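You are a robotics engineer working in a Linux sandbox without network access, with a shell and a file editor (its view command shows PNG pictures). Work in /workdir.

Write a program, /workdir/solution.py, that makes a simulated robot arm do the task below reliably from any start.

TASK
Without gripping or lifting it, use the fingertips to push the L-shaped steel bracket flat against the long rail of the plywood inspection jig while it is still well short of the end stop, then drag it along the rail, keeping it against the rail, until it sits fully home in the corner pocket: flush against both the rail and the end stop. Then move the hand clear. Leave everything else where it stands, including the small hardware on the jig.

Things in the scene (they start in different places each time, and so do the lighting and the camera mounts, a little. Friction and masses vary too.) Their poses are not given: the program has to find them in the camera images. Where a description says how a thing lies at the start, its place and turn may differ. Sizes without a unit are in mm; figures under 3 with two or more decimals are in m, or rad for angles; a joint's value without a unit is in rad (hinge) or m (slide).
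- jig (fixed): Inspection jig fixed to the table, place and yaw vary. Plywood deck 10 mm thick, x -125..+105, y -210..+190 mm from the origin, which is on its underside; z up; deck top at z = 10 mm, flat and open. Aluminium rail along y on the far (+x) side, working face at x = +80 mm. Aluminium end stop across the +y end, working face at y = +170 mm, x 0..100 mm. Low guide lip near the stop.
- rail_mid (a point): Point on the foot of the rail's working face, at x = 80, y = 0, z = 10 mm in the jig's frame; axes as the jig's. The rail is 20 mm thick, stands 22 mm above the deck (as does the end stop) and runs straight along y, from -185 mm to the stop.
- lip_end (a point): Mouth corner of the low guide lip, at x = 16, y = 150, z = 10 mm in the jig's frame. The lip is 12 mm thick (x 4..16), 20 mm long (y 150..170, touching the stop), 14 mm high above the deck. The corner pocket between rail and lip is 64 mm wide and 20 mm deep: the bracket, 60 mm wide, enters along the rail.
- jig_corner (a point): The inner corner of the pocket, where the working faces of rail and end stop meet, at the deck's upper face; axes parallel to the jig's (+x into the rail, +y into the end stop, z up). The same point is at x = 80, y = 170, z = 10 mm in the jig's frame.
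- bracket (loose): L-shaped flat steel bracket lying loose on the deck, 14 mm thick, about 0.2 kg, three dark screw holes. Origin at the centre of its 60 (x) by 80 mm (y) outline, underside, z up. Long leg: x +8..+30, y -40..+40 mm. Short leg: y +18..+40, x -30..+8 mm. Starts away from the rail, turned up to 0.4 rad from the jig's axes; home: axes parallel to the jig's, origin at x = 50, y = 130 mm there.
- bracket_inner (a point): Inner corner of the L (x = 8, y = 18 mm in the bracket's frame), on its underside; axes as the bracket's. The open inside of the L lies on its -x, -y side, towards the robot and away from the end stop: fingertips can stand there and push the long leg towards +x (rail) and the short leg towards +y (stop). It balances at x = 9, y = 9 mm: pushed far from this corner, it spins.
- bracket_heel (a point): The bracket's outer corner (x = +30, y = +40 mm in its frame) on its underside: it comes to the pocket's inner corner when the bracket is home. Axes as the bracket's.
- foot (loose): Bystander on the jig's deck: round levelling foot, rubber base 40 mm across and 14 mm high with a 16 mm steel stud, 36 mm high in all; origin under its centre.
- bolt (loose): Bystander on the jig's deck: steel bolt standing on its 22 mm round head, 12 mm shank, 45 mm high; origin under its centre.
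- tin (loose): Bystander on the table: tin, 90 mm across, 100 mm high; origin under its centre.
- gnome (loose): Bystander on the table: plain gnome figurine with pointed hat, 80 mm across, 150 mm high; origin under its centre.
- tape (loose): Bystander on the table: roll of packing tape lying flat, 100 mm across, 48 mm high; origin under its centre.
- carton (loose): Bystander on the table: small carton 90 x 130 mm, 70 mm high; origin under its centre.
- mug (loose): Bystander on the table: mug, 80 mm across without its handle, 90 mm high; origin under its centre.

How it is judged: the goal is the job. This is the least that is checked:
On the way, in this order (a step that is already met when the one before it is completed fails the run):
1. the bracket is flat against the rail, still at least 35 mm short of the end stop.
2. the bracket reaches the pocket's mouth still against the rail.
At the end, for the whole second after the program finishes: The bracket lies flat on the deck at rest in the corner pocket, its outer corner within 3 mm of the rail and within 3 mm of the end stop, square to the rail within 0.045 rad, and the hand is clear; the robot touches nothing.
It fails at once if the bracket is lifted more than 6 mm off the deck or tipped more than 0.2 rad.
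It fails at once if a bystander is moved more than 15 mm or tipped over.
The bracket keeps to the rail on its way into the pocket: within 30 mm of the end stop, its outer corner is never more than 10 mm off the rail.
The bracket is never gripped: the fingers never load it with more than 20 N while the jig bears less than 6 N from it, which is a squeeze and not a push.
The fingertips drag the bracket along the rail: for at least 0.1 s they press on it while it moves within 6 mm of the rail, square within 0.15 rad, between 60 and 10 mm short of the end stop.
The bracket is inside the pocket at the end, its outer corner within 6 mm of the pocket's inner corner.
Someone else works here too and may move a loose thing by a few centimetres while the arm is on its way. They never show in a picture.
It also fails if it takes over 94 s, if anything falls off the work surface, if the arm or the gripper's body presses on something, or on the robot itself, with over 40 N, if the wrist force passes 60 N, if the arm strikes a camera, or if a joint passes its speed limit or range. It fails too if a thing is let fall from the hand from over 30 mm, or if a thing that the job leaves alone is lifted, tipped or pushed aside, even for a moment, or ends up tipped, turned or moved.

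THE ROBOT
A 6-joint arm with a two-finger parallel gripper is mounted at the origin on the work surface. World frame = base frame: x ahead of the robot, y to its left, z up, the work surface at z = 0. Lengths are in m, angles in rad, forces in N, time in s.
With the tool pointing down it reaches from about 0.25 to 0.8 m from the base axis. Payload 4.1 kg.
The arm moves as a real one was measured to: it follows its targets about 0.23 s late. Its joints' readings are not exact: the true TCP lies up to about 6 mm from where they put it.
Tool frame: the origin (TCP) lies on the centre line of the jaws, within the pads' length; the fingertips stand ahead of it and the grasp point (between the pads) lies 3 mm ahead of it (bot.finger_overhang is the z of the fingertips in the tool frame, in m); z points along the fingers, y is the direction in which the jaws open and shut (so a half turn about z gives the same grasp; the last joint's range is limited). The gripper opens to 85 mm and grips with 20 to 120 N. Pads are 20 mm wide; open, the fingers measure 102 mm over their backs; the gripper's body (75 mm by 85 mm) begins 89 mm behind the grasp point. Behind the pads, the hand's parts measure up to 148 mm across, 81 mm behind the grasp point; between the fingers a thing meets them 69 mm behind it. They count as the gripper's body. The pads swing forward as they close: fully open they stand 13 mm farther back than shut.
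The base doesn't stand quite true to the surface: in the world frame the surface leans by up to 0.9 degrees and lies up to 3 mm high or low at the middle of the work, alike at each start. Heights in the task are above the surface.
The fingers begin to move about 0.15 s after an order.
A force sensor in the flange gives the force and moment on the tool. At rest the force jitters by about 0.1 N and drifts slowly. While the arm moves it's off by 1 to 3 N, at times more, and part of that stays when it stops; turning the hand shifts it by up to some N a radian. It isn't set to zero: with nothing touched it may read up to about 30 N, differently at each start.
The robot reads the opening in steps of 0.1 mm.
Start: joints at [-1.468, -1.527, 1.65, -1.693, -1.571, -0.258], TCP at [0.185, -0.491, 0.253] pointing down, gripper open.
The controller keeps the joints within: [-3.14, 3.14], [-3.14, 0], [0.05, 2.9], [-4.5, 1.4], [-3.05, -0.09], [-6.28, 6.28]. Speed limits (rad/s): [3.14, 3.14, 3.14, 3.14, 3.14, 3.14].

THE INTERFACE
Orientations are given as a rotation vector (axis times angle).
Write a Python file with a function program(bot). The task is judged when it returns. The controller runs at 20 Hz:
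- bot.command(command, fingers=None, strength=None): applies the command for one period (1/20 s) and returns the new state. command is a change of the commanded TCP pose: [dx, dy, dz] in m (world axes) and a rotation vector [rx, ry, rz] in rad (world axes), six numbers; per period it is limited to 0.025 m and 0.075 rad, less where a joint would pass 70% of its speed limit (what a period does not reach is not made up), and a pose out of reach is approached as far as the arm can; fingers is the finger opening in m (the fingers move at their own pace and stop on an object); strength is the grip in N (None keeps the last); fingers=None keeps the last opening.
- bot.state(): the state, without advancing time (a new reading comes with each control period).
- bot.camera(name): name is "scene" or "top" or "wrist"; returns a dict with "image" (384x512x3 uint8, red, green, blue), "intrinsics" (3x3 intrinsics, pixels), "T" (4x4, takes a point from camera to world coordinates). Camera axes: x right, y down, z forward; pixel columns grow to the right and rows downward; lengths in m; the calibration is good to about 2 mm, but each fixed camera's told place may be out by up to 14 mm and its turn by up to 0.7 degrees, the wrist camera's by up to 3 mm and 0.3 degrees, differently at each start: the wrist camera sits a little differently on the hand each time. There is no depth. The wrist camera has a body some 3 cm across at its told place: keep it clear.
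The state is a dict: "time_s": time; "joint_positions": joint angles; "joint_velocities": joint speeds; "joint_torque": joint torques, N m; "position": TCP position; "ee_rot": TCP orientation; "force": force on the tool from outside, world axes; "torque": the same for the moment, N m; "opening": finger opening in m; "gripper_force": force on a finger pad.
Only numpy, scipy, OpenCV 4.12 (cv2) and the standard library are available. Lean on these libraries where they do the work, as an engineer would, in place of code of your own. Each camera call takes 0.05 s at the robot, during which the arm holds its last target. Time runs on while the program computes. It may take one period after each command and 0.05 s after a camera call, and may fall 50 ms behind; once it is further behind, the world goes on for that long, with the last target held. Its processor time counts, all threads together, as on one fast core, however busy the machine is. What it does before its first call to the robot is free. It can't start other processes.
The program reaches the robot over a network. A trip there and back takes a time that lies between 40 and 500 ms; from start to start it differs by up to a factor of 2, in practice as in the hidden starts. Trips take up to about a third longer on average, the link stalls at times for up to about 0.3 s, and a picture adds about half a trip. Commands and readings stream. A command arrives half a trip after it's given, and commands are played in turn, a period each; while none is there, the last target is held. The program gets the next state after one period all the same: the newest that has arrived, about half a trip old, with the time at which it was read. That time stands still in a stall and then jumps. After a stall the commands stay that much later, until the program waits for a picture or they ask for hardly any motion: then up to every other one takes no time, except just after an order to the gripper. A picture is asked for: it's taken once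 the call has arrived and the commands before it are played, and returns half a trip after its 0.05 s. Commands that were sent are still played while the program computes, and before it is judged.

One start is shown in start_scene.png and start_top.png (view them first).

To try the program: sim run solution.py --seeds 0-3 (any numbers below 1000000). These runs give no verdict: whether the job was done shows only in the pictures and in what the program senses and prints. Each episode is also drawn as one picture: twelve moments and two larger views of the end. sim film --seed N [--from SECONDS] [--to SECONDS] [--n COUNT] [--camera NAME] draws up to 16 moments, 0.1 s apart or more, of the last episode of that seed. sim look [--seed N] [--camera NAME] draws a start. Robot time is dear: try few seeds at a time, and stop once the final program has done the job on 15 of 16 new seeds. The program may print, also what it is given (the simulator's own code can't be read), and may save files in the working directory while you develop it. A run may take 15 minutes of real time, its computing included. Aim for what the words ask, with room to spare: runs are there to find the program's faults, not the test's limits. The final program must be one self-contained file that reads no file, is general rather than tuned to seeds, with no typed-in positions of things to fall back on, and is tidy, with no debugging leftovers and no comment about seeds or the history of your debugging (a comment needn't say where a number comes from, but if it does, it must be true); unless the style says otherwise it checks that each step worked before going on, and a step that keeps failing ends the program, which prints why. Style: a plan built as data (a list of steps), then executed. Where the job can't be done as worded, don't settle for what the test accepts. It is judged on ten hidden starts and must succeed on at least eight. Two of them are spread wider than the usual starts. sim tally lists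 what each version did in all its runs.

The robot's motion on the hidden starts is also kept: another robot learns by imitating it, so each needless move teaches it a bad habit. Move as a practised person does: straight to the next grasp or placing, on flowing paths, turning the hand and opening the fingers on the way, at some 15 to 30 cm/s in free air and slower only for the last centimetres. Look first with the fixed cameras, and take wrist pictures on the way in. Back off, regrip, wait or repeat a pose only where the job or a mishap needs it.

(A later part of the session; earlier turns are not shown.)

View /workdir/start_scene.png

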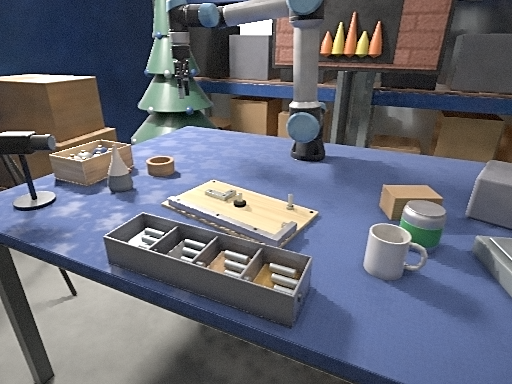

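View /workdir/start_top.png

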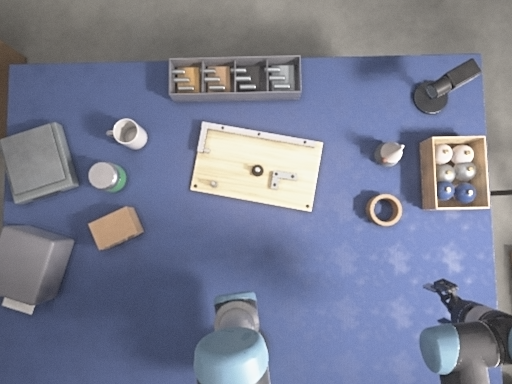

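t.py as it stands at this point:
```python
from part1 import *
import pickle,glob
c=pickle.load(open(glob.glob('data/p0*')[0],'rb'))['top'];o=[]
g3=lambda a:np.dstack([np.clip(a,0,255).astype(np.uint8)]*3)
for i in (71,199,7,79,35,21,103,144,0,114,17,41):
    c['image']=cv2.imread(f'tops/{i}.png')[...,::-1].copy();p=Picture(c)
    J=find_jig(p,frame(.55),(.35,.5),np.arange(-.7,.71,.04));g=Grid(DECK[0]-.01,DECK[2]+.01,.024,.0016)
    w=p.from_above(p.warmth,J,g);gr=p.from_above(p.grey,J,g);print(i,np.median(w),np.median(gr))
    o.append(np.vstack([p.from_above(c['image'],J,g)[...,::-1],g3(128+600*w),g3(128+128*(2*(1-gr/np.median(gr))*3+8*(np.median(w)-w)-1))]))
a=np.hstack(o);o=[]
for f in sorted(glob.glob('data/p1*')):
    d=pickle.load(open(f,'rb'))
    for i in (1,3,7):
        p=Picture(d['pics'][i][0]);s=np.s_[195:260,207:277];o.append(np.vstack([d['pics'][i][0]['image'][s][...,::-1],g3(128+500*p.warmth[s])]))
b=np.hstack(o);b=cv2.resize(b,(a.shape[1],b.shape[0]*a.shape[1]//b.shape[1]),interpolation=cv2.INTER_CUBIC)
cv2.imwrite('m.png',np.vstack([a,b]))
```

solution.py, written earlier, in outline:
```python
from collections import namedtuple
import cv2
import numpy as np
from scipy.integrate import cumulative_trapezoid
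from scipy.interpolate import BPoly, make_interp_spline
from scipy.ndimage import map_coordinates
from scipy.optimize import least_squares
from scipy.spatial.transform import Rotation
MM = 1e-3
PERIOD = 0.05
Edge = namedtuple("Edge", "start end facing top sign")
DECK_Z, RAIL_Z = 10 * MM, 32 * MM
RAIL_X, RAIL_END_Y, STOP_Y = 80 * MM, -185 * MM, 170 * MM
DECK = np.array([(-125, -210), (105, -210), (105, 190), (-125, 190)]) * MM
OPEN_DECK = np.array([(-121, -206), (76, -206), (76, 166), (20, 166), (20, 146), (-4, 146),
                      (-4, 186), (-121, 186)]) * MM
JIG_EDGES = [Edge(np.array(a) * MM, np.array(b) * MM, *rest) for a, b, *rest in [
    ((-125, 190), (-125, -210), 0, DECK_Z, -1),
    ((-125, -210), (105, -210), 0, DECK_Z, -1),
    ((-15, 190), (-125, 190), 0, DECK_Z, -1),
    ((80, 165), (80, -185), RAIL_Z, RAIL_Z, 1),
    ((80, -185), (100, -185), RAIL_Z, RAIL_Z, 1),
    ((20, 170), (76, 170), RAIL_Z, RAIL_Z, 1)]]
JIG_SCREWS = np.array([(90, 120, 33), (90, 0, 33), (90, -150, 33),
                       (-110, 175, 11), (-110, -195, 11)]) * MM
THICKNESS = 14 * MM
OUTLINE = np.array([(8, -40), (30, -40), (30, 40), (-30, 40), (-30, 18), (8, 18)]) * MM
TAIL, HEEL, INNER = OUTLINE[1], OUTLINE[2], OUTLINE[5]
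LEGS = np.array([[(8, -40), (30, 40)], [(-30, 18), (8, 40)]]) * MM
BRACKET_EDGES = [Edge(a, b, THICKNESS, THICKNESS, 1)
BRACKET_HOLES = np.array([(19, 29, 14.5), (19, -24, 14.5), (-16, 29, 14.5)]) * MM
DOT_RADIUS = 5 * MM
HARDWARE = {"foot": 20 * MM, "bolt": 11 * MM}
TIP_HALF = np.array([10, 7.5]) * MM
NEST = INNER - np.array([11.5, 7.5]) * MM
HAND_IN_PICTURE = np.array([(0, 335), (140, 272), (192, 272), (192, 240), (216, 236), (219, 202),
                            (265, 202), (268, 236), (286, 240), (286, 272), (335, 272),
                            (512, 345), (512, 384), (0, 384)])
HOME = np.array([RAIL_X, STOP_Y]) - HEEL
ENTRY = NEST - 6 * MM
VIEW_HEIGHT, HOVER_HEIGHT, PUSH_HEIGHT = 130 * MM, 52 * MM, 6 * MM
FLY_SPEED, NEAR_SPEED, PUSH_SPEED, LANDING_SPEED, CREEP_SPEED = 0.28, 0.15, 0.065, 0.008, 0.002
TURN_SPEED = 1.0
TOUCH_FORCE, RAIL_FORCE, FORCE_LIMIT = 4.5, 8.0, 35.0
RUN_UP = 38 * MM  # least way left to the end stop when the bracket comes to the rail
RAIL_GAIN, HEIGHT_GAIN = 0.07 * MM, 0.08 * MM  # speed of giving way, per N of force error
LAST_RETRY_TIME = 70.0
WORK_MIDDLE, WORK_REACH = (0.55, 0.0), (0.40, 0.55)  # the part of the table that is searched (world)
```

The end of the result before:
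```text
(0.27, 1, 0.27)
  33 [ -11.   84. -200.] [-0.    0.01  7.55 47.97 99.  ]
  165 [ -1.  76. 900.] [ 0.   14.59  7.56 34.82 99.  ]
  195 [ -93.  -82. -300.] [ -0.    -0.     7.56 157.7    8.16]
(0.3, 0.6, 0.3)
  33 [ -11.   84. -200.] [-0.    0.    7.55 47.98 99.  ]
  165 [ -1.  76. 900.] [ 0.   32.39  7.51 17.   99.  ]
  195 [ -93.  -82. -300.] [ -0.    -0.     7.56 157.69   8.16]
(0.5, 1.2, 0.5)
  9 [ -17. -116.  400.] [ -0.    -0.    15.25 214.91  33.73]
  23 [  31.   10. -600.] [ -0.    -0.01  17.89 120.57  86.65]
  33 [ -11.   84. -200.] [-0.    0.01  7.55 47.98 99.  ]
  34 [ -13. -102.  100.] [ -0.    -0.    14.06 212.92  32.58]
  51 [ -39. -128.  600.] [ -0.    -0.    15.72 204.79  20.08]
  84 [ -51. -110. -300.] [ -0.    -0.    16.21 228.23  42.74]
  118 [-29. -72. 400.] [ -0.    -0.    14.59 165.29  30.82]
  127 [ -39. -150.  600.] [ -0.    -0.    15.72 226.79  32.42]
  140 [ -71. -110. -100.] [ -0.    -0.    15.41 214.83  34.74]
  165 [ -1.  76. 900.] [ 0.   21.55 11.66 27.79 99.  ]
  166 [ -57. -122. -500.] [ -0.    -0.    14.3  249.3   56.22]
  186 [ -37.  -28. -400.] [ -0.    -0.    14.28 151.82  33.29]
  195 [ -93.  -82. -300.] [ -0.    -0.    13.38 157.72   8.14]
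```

```bash
cd /workdir; cat solution.py rec.py > dev.py; sim run dev.py --seeds 4-6
```

```text
seed 4: ran (16.58 s, 0.23 s of it while the program computed)
  peaks (forces smoothed over 0.04 s; joint_speed as a share of its limit): {'wrist_N': 17.89, 'joint_speed': 0.21}
  printed:
    survey t= 0.79 J [540. -75.   0.] [-11.46   0.    -0.  ] b [ -81.  -16. -600.] [-11. -11.] {}
    fly in t= 2.98 J [553.9 -80.4   5.1] [-11.92   0.05   0.01] b [ -84.4  -18.  -621.5] [ 1.  -3.5] {'foot': [-31.0, -140.0], 'bolt': [-67.0, 128.0]}
    line u t= 4.22 J [554.5 -81.4   4.3] [-11.89   0.05   0.01] b [ -84.5  -17.7 -621.7] [ 0.5 -1.5] {'foot': [-35.0, -132.0], 'bolt': [-67.0, 128.0]}
    push t t= 9.68 J [555.5 -80.6   1.8] [-11.89   0.06   0.01] b [ 50.2 -22.3 -13.4] tip [ 48.6 -11.1   5.9] F [ 6.6 -0.1 -5.2] now [-2.26 10.23]
    drag h t=13.55 J [555.5 -80.6   1.8] [-11.89   0.06   0.01] b [ 50.2 -22.3 -13.4] tip [ 48.9 140.9   8.6] F [ 4.7  7.7 -4.7] now [ -1.28 163.12]
    The bracket is home: 0.1 mm from the rail and 0.3 mm from the end stop.
    move c t=14.73 J [556.7 -80.9   2.9] [-11.93   0.06   0.03] b [ 49.9 129.7   0.5] [ 0.5 -1.5] {'foot': [-35.0, -132.0], 'bolt': [-67.0, 128.0]}
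    data/r_65044.pkl
seed 5: ran (17.35 s, 0.23 s of it while the program computed)
  peaks (forces smoothed over 0.04 s; joint_speed as a share of its limit): {'wrist_N': 20.8, 'joint_speed': 0.18}
  printed:
    survey t= 1.11 J [510. -65.   0.] [-6.88  0.   -0.  ] b [  17. -142. -200.] [-11. -11.] {}
    fly in t= 3.00 J [516.7 -73.    3.7] [-6.34  0.09 -0.72] b [  13.8 -141.3 -166. ] [ 1.5 -4. ] {'foot': [-39.0, -4.0]}
    line u t= 4.47 J [516.8 -72.1   3.3] [-6.24  0.1  -0.77] b [  13.5 -141.3 -169.7] [ 2. -4.] {'foot': [-33.0, -2.0]}
    push t t= 8.00 J [517.3 -71.2   3.1] [-6.24  0.11 -0.8 ] b [  50.  -135.1    2.3] tip [  47.4 -124.3    6. ] F [ 6.   1.  -2.9] now [-2.83  9.8 ]
    drag h t=14.05 J [517.3 -71.2   3.1] [-6.24  0.11 -0.8 ] b [  50.  -135.1    2.3] tip [ 48.  141.    6.7] F [ 6.6  7.5 -7.6] now [ -2.   276.16]
    The bracket is home: 0.5 mm from the rail and 0.0 mm from the end stop.
    move c t=15.24 J [518.2 -70.9   5.6] [-6.35  0.12 -0.75] b [ 49.7 129.9   3.2] [ 2. -4.] {'foot': [-33.0, -2.0]}
    data/r_65045.pkl
seed 6: ran (17.18 s, 0.23 s of it while the program computed)
  peaks (forces smoothed over 0.04 s; joint_speed as a share of its limit): {'wrist_N': 23.07, 'joint_speed': 0.22}
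  printed:
    survey t= 0.79 J [450.  60.   0.] [-2.29  0.   -0.  ] b [ -21. -146. -200.] [-11. -11.] {}
    fly in t= 2.84 J [459.8  58.    9. ] [-3.35 -0.05 -0.19] b [ -21.3 -144.6 -128.8] [2.  2.5] {'foot': [-27.0, -26.0]}
    line u t= 4.20 J [460.1  58.9   9. ] [-3.39 -0.04 -0.21] b [ -21.3 -145.  -128. ] [2.  2.5] {'foot': [-27.0, -26.0]}
    push t t= 8.05 J [461.6  59.9   8.5] [-3.6  -0.03 -0.25] b [  50.5 -131.     7.7] tip [  47.4 -120.5    5.9] F [ 6.1  0.2 -4.1] now [-3.93  9.6 ]
    drag h t=13.94 J [461.6  59.9   8.5] [-3.6  -0.03 -0.25] b [  50.5 -131.     7.7] tip [ 47.7 141.4   6.7] F [  7.4  10.4 -10.7] now [ -2.72 272.4 ]
    The bracket is home: 0.6 mm from the rail and 1.5 mm from the end stop.
    move c t=15.12 J [463.2  61.1   8.8] [-3.53 -0.03 -0.25] b [ 49.7 128.8  -7.5] [2.  2.5] {'foot': [-27.0, -26.0]}
    data/r_65047.pkl
seed 4 drawn, picture: /workdir/pics/film_8_4.png
seed 5 drawn, picture: /workdir/pics/film_8_5.png
seed 6 drawn, picture: /workdir/pics/film_8_6.png
3 run
```

```bash
cd /workdir; cat > plot.py <<'E'
import pickle,sys,cv2,numpy as np
rows=[]
for f in sys.argv[1:]:
    d=pickle.load(open(f,'rb'));J=d['marks'][-2][2];L=d['log'];t=np.array([s['time_s'] for _,s in L]);n0=d['marks'][2][1]
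    F=(L[n0][1]['force']-np.array([s['force'] for _,s in L]))@J[:3,:3];P=(np.array([s['position'] for _,s in L])-J[:3,3])@J[:3,:3]-[0,0,.032]
    tt=np.arange(t[0],t[-1],.1);V=np.linalg.norm(np.gradient(np.c_[[np.interp(tt,t,P[:,k]) for k in range(3)]].T,axis=0),axis=1)*10
    im=np.full((330,1150,3),255,np.uint8);sx=1150/max(18,t[-1])
    for y in range(-20,31,5): cv2.line(im,(0,200-6*y),(1150,200-6*y),(210,)*3 if y else (0,0,0));cv2.putText(im,str(y),(0,200-6*y),0,.4,(0,0,0))
    for x in range(int(1150/sx)): cv2.putText(im,str(x),(int(x*sx),326),0,.4,(0,0,0))
    for T,y,c in [(t,F[:,0],(0,0,255)),(t,F[:,1],(0,160,0)),(t,F[:,2],(255,0,0)),(tt,V*100,(0,0,0)),(t,P[:,2]*1e3,(200,0,200))]: cv2.polylines(im,[np.c_[T*sx,200-6*y].astype(np.int32)],False,c,1,cv2.LINE_AA)
    cv2.putText(im,f,(900,15),0,.5,(0,0,0))
    rows.append(np.hstack([im,cv2.resize(d['pics'][-2][1]['image'][120:285,150:350,::-1],None,fx=2,fy=2),cv2.resize(d['pics'][-1][1]['image'][95:205,150:283,::-1],(400,330),interpolation=cv2.INTER_CUBIC)]))
cv2.imwrite('m.png',np.vstack(rows))
E
python3 plot.py data/r_6504[457].pkl
```

View /workdir/m.png

View /workdir/pics/film_8_6.png

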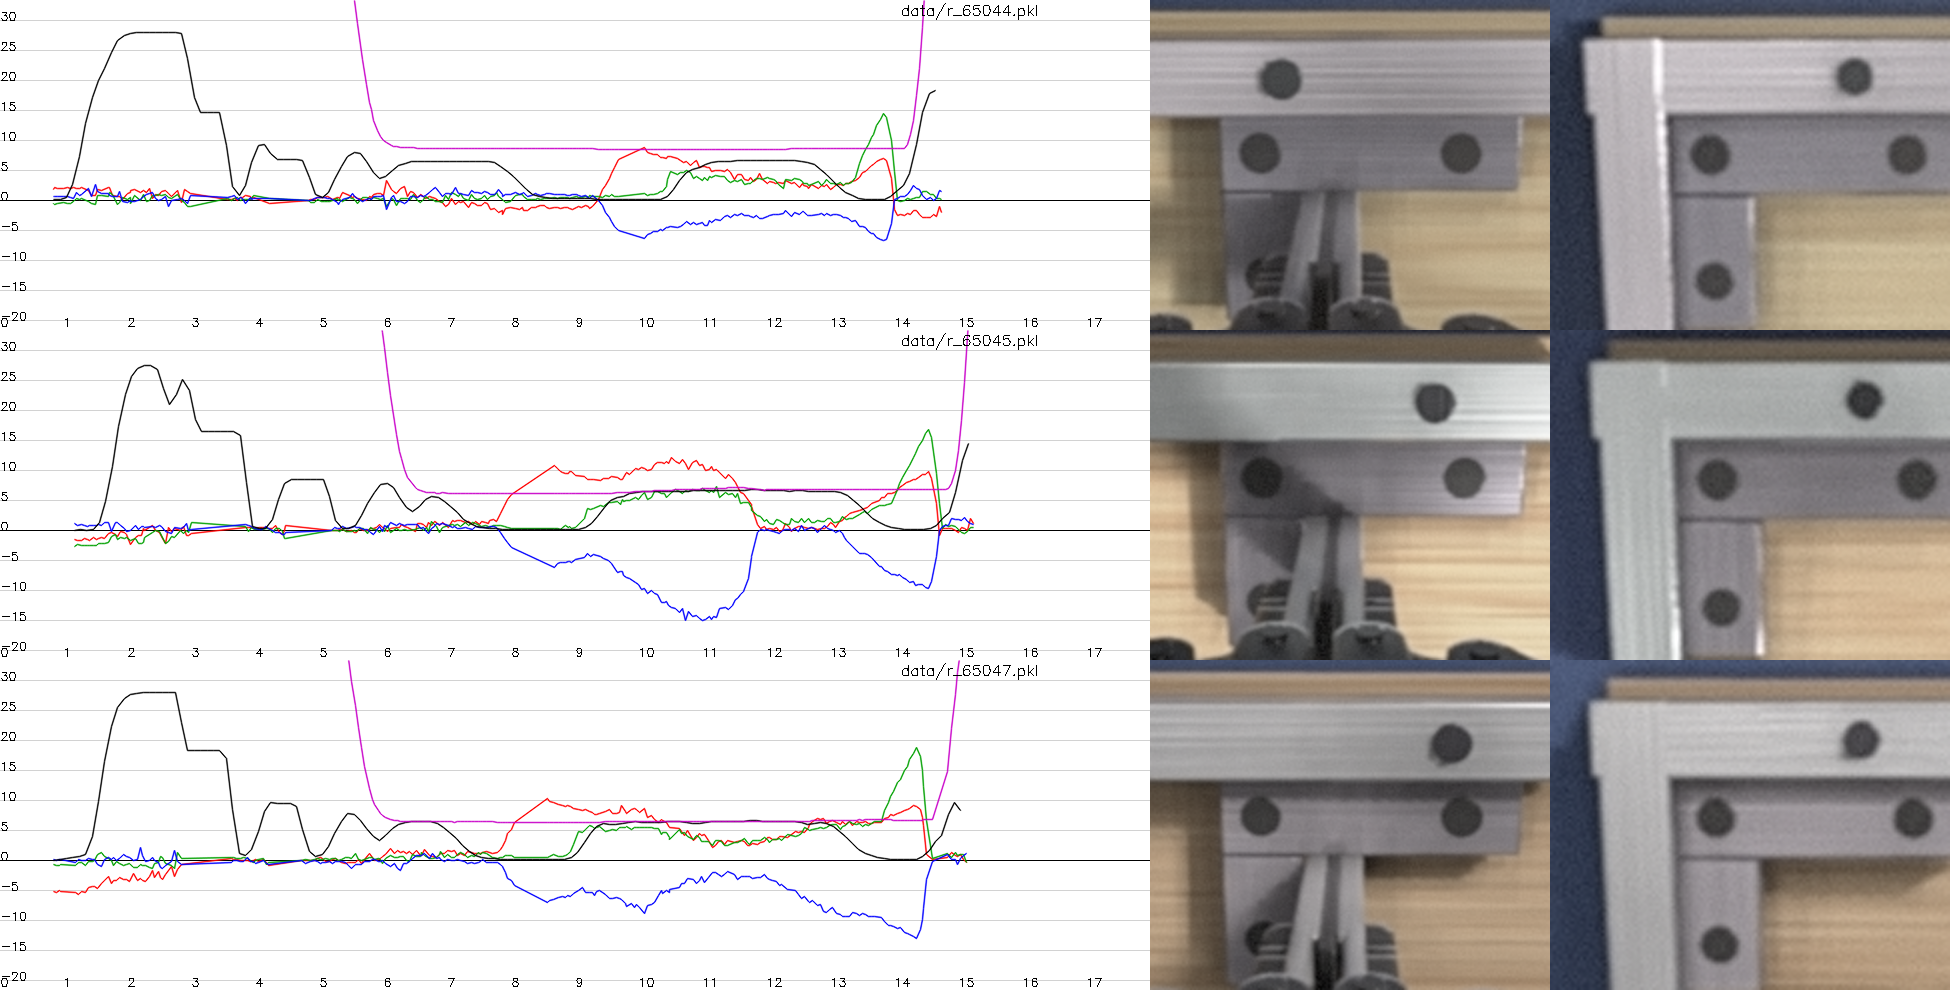

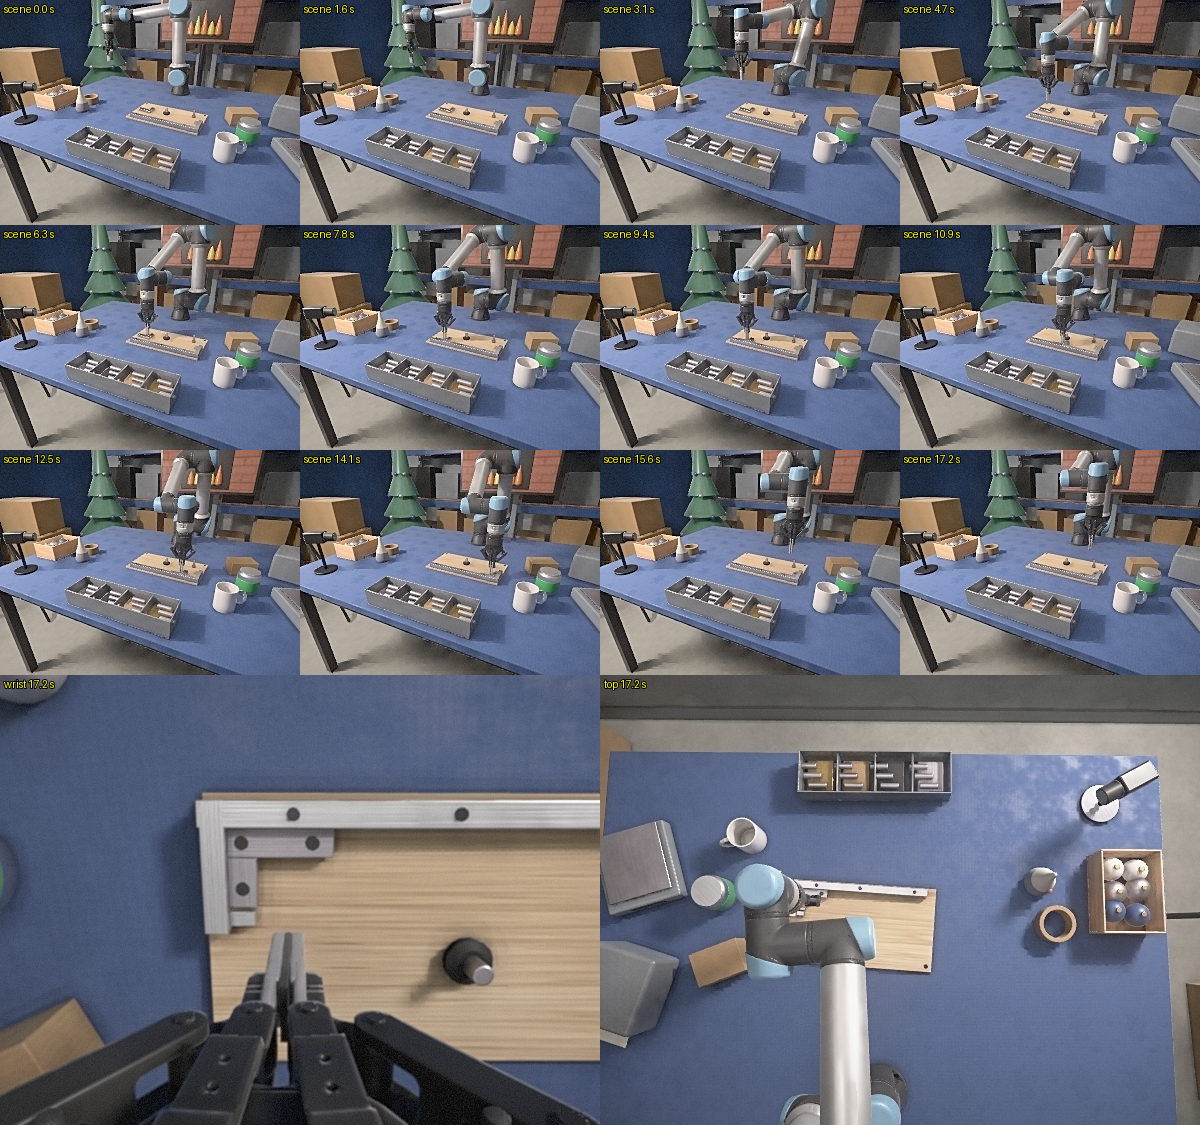

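```bash
cd /workdir; cat > t.py <<'E'
from solution import *
import pickle
np.set_printoptions(precision=2,suppress=True,linewidth=170)
o=[]
for f in (65044,65045,65047):
    d=pickle.load(open(f'data/r_{f}.pkl','rb'))
    class B:
        finger_overhang=.022
        def camera(s,n): return d['pics'][0][1]
        def state(s): return d['s0']
    W=WristMount(B());print([(W.SHIFTS[l.argmax()],l.max().round(1)) for l in [W.likeness(Picture(p[1])) for p in d['pics'][2:]]])
    o.append(np.hstack([d['pics'][i][1]['image'][40:290,110:400,::-1] for i in (2,3,5)]))
    J=d['marks'][-2][2];n=d['marks'][-2][1];f0=d['log'][-1][1]['force']
    if f==65047:
      for p,s in d['log'][n-3:n+18]: print(s['time_s'],(p-J[:3,3])@J[:3,:3]*1e3,(s['position']-J[:3,3])@J[:3,:3]*1e3,(f0-s['force'])@J[:3,:3])
cv2.imwrite('m.png',cv2.resize(np.vstack(o),None,fx=2.2,fy=2.2,interpolation=cv2.INTER_CUBIC))
E
python3 t.py
```

View /workdir/m.png

```text
[(array([ 1. , -3.5]), np.float32(-4.1)), (array([ 0. , -1.5]), np.float32(-7.1)), (array([1. , 0.5]), np.float32(-7.1)), (array([ 0. , -1.5]), np.float32(-5.9))]
[(array([ 1.5, -4. ]), np.float32(-4.3)), (array([ 2., -4.]), np.float32(-5.8)), (array([0.5, 4. ]), np.float32(-6.4)), (array([ 1.5, -4. ]), np.float32(-4.7))]
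[(array([2. , 2.5]), np.float32(-7.2)), (array([2.5, 2.5]), np.float32(-6.7)), (array([2.5, 2.5]), np.float32(-4.2)), (array([2.5, 2.5]), np.float32(-8.0))]
13.85 [ 47.86 143.9   38.42] [ 47.73 141.25  38.68] [  7.2    8.6  -11.31]
13.9 [ 47.86 144.1   38.43] [ 47.73 141.34  38.67] [  7.48   9.95 -12.05]
13.9417 [ 47.87 144.3   38.44] [ 47.74 141.4   38.67] [  7.9   10.96 -12.03]
13.9917 [ 47.81 143.01  38.54] [ 47.74 141.48  38.66] [  7.73  11.83 -12.2 ]
14.0417 [ 47.74 141.42  38.66] [ 47.74 141.56  38.65] [  8.02  13.21 -12.55]
14.0917 [ 46.69 139.83  38.66] [ 47.75 141.64  38.65] [  8.2   13.82 -12.43]
14.15 [ 45.59 138.16  38.66] [ 47.75 141.72  38.64] [  8.63  15.27 -13.27]
14.2 [ 44.49 136.49  38.66] [ 47.76 141.8   38.64] [  8.72  15.97 -13.43]
14.2417 [ 43.76 135.4   38.66] [ 47.76 141.87  38.63] [  8.9   17.15 -13.6 ]
14.2917 [ 43.75 135.39  42.31] [ 47.77 141.95  38.63] [  9.37  18.19 -13.82]
14.35 [ 43.73 135.37  47.61] [ 47.77 142.01  38.63] [  9.3   19.13 -14.17]
14.4 [ 43.66 135.3   54.56] [ 47.79 141.87  38.64] [  8.79  17.65 -12.62]
14.4333 [ 43.53 135.16  63.16] [ 47.78 141.76  38.66] [  7.47  15.22 -10.96]
14.4583 [ 43.27 134.91  73.4 ] [ 47.75 141.64  38.68] [ 6.15 12.65 -9.12]
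14.5083 [ 42.86 134.5   84.39] [ 47.64 141.29  38.72] [ 1.23  6.88 -4.29]
14.5917 [ 42.29 133.93  95.36] [ 46.79 140.26  38.69] [ 0.45  0.62 -1.36]
14.5917 [ 41.54 133.17 106.14] [ 46.79 140.26  38.69] [ 0.45  0.62 -1.36]
14.5917 [ 40.63 132.26 116.03] [ 46.79 140.26  38.69] [ 0.45  0.62 -1.36]
14.5917 [ 39.56 131.19 125.01] [ 46.79 140.26  38.69] [ 0.45  0.62 -1.36]
14.5917 [ 38.34 129.98 133.08] [ 46.79 140.26  38.69] [ 0.45  0.62 -1.36]
14.8333 [ 36.98 128.62 140.2 ] [ 44.13 136.2   46.71] [ 0.72  1.37 -0.12]
```

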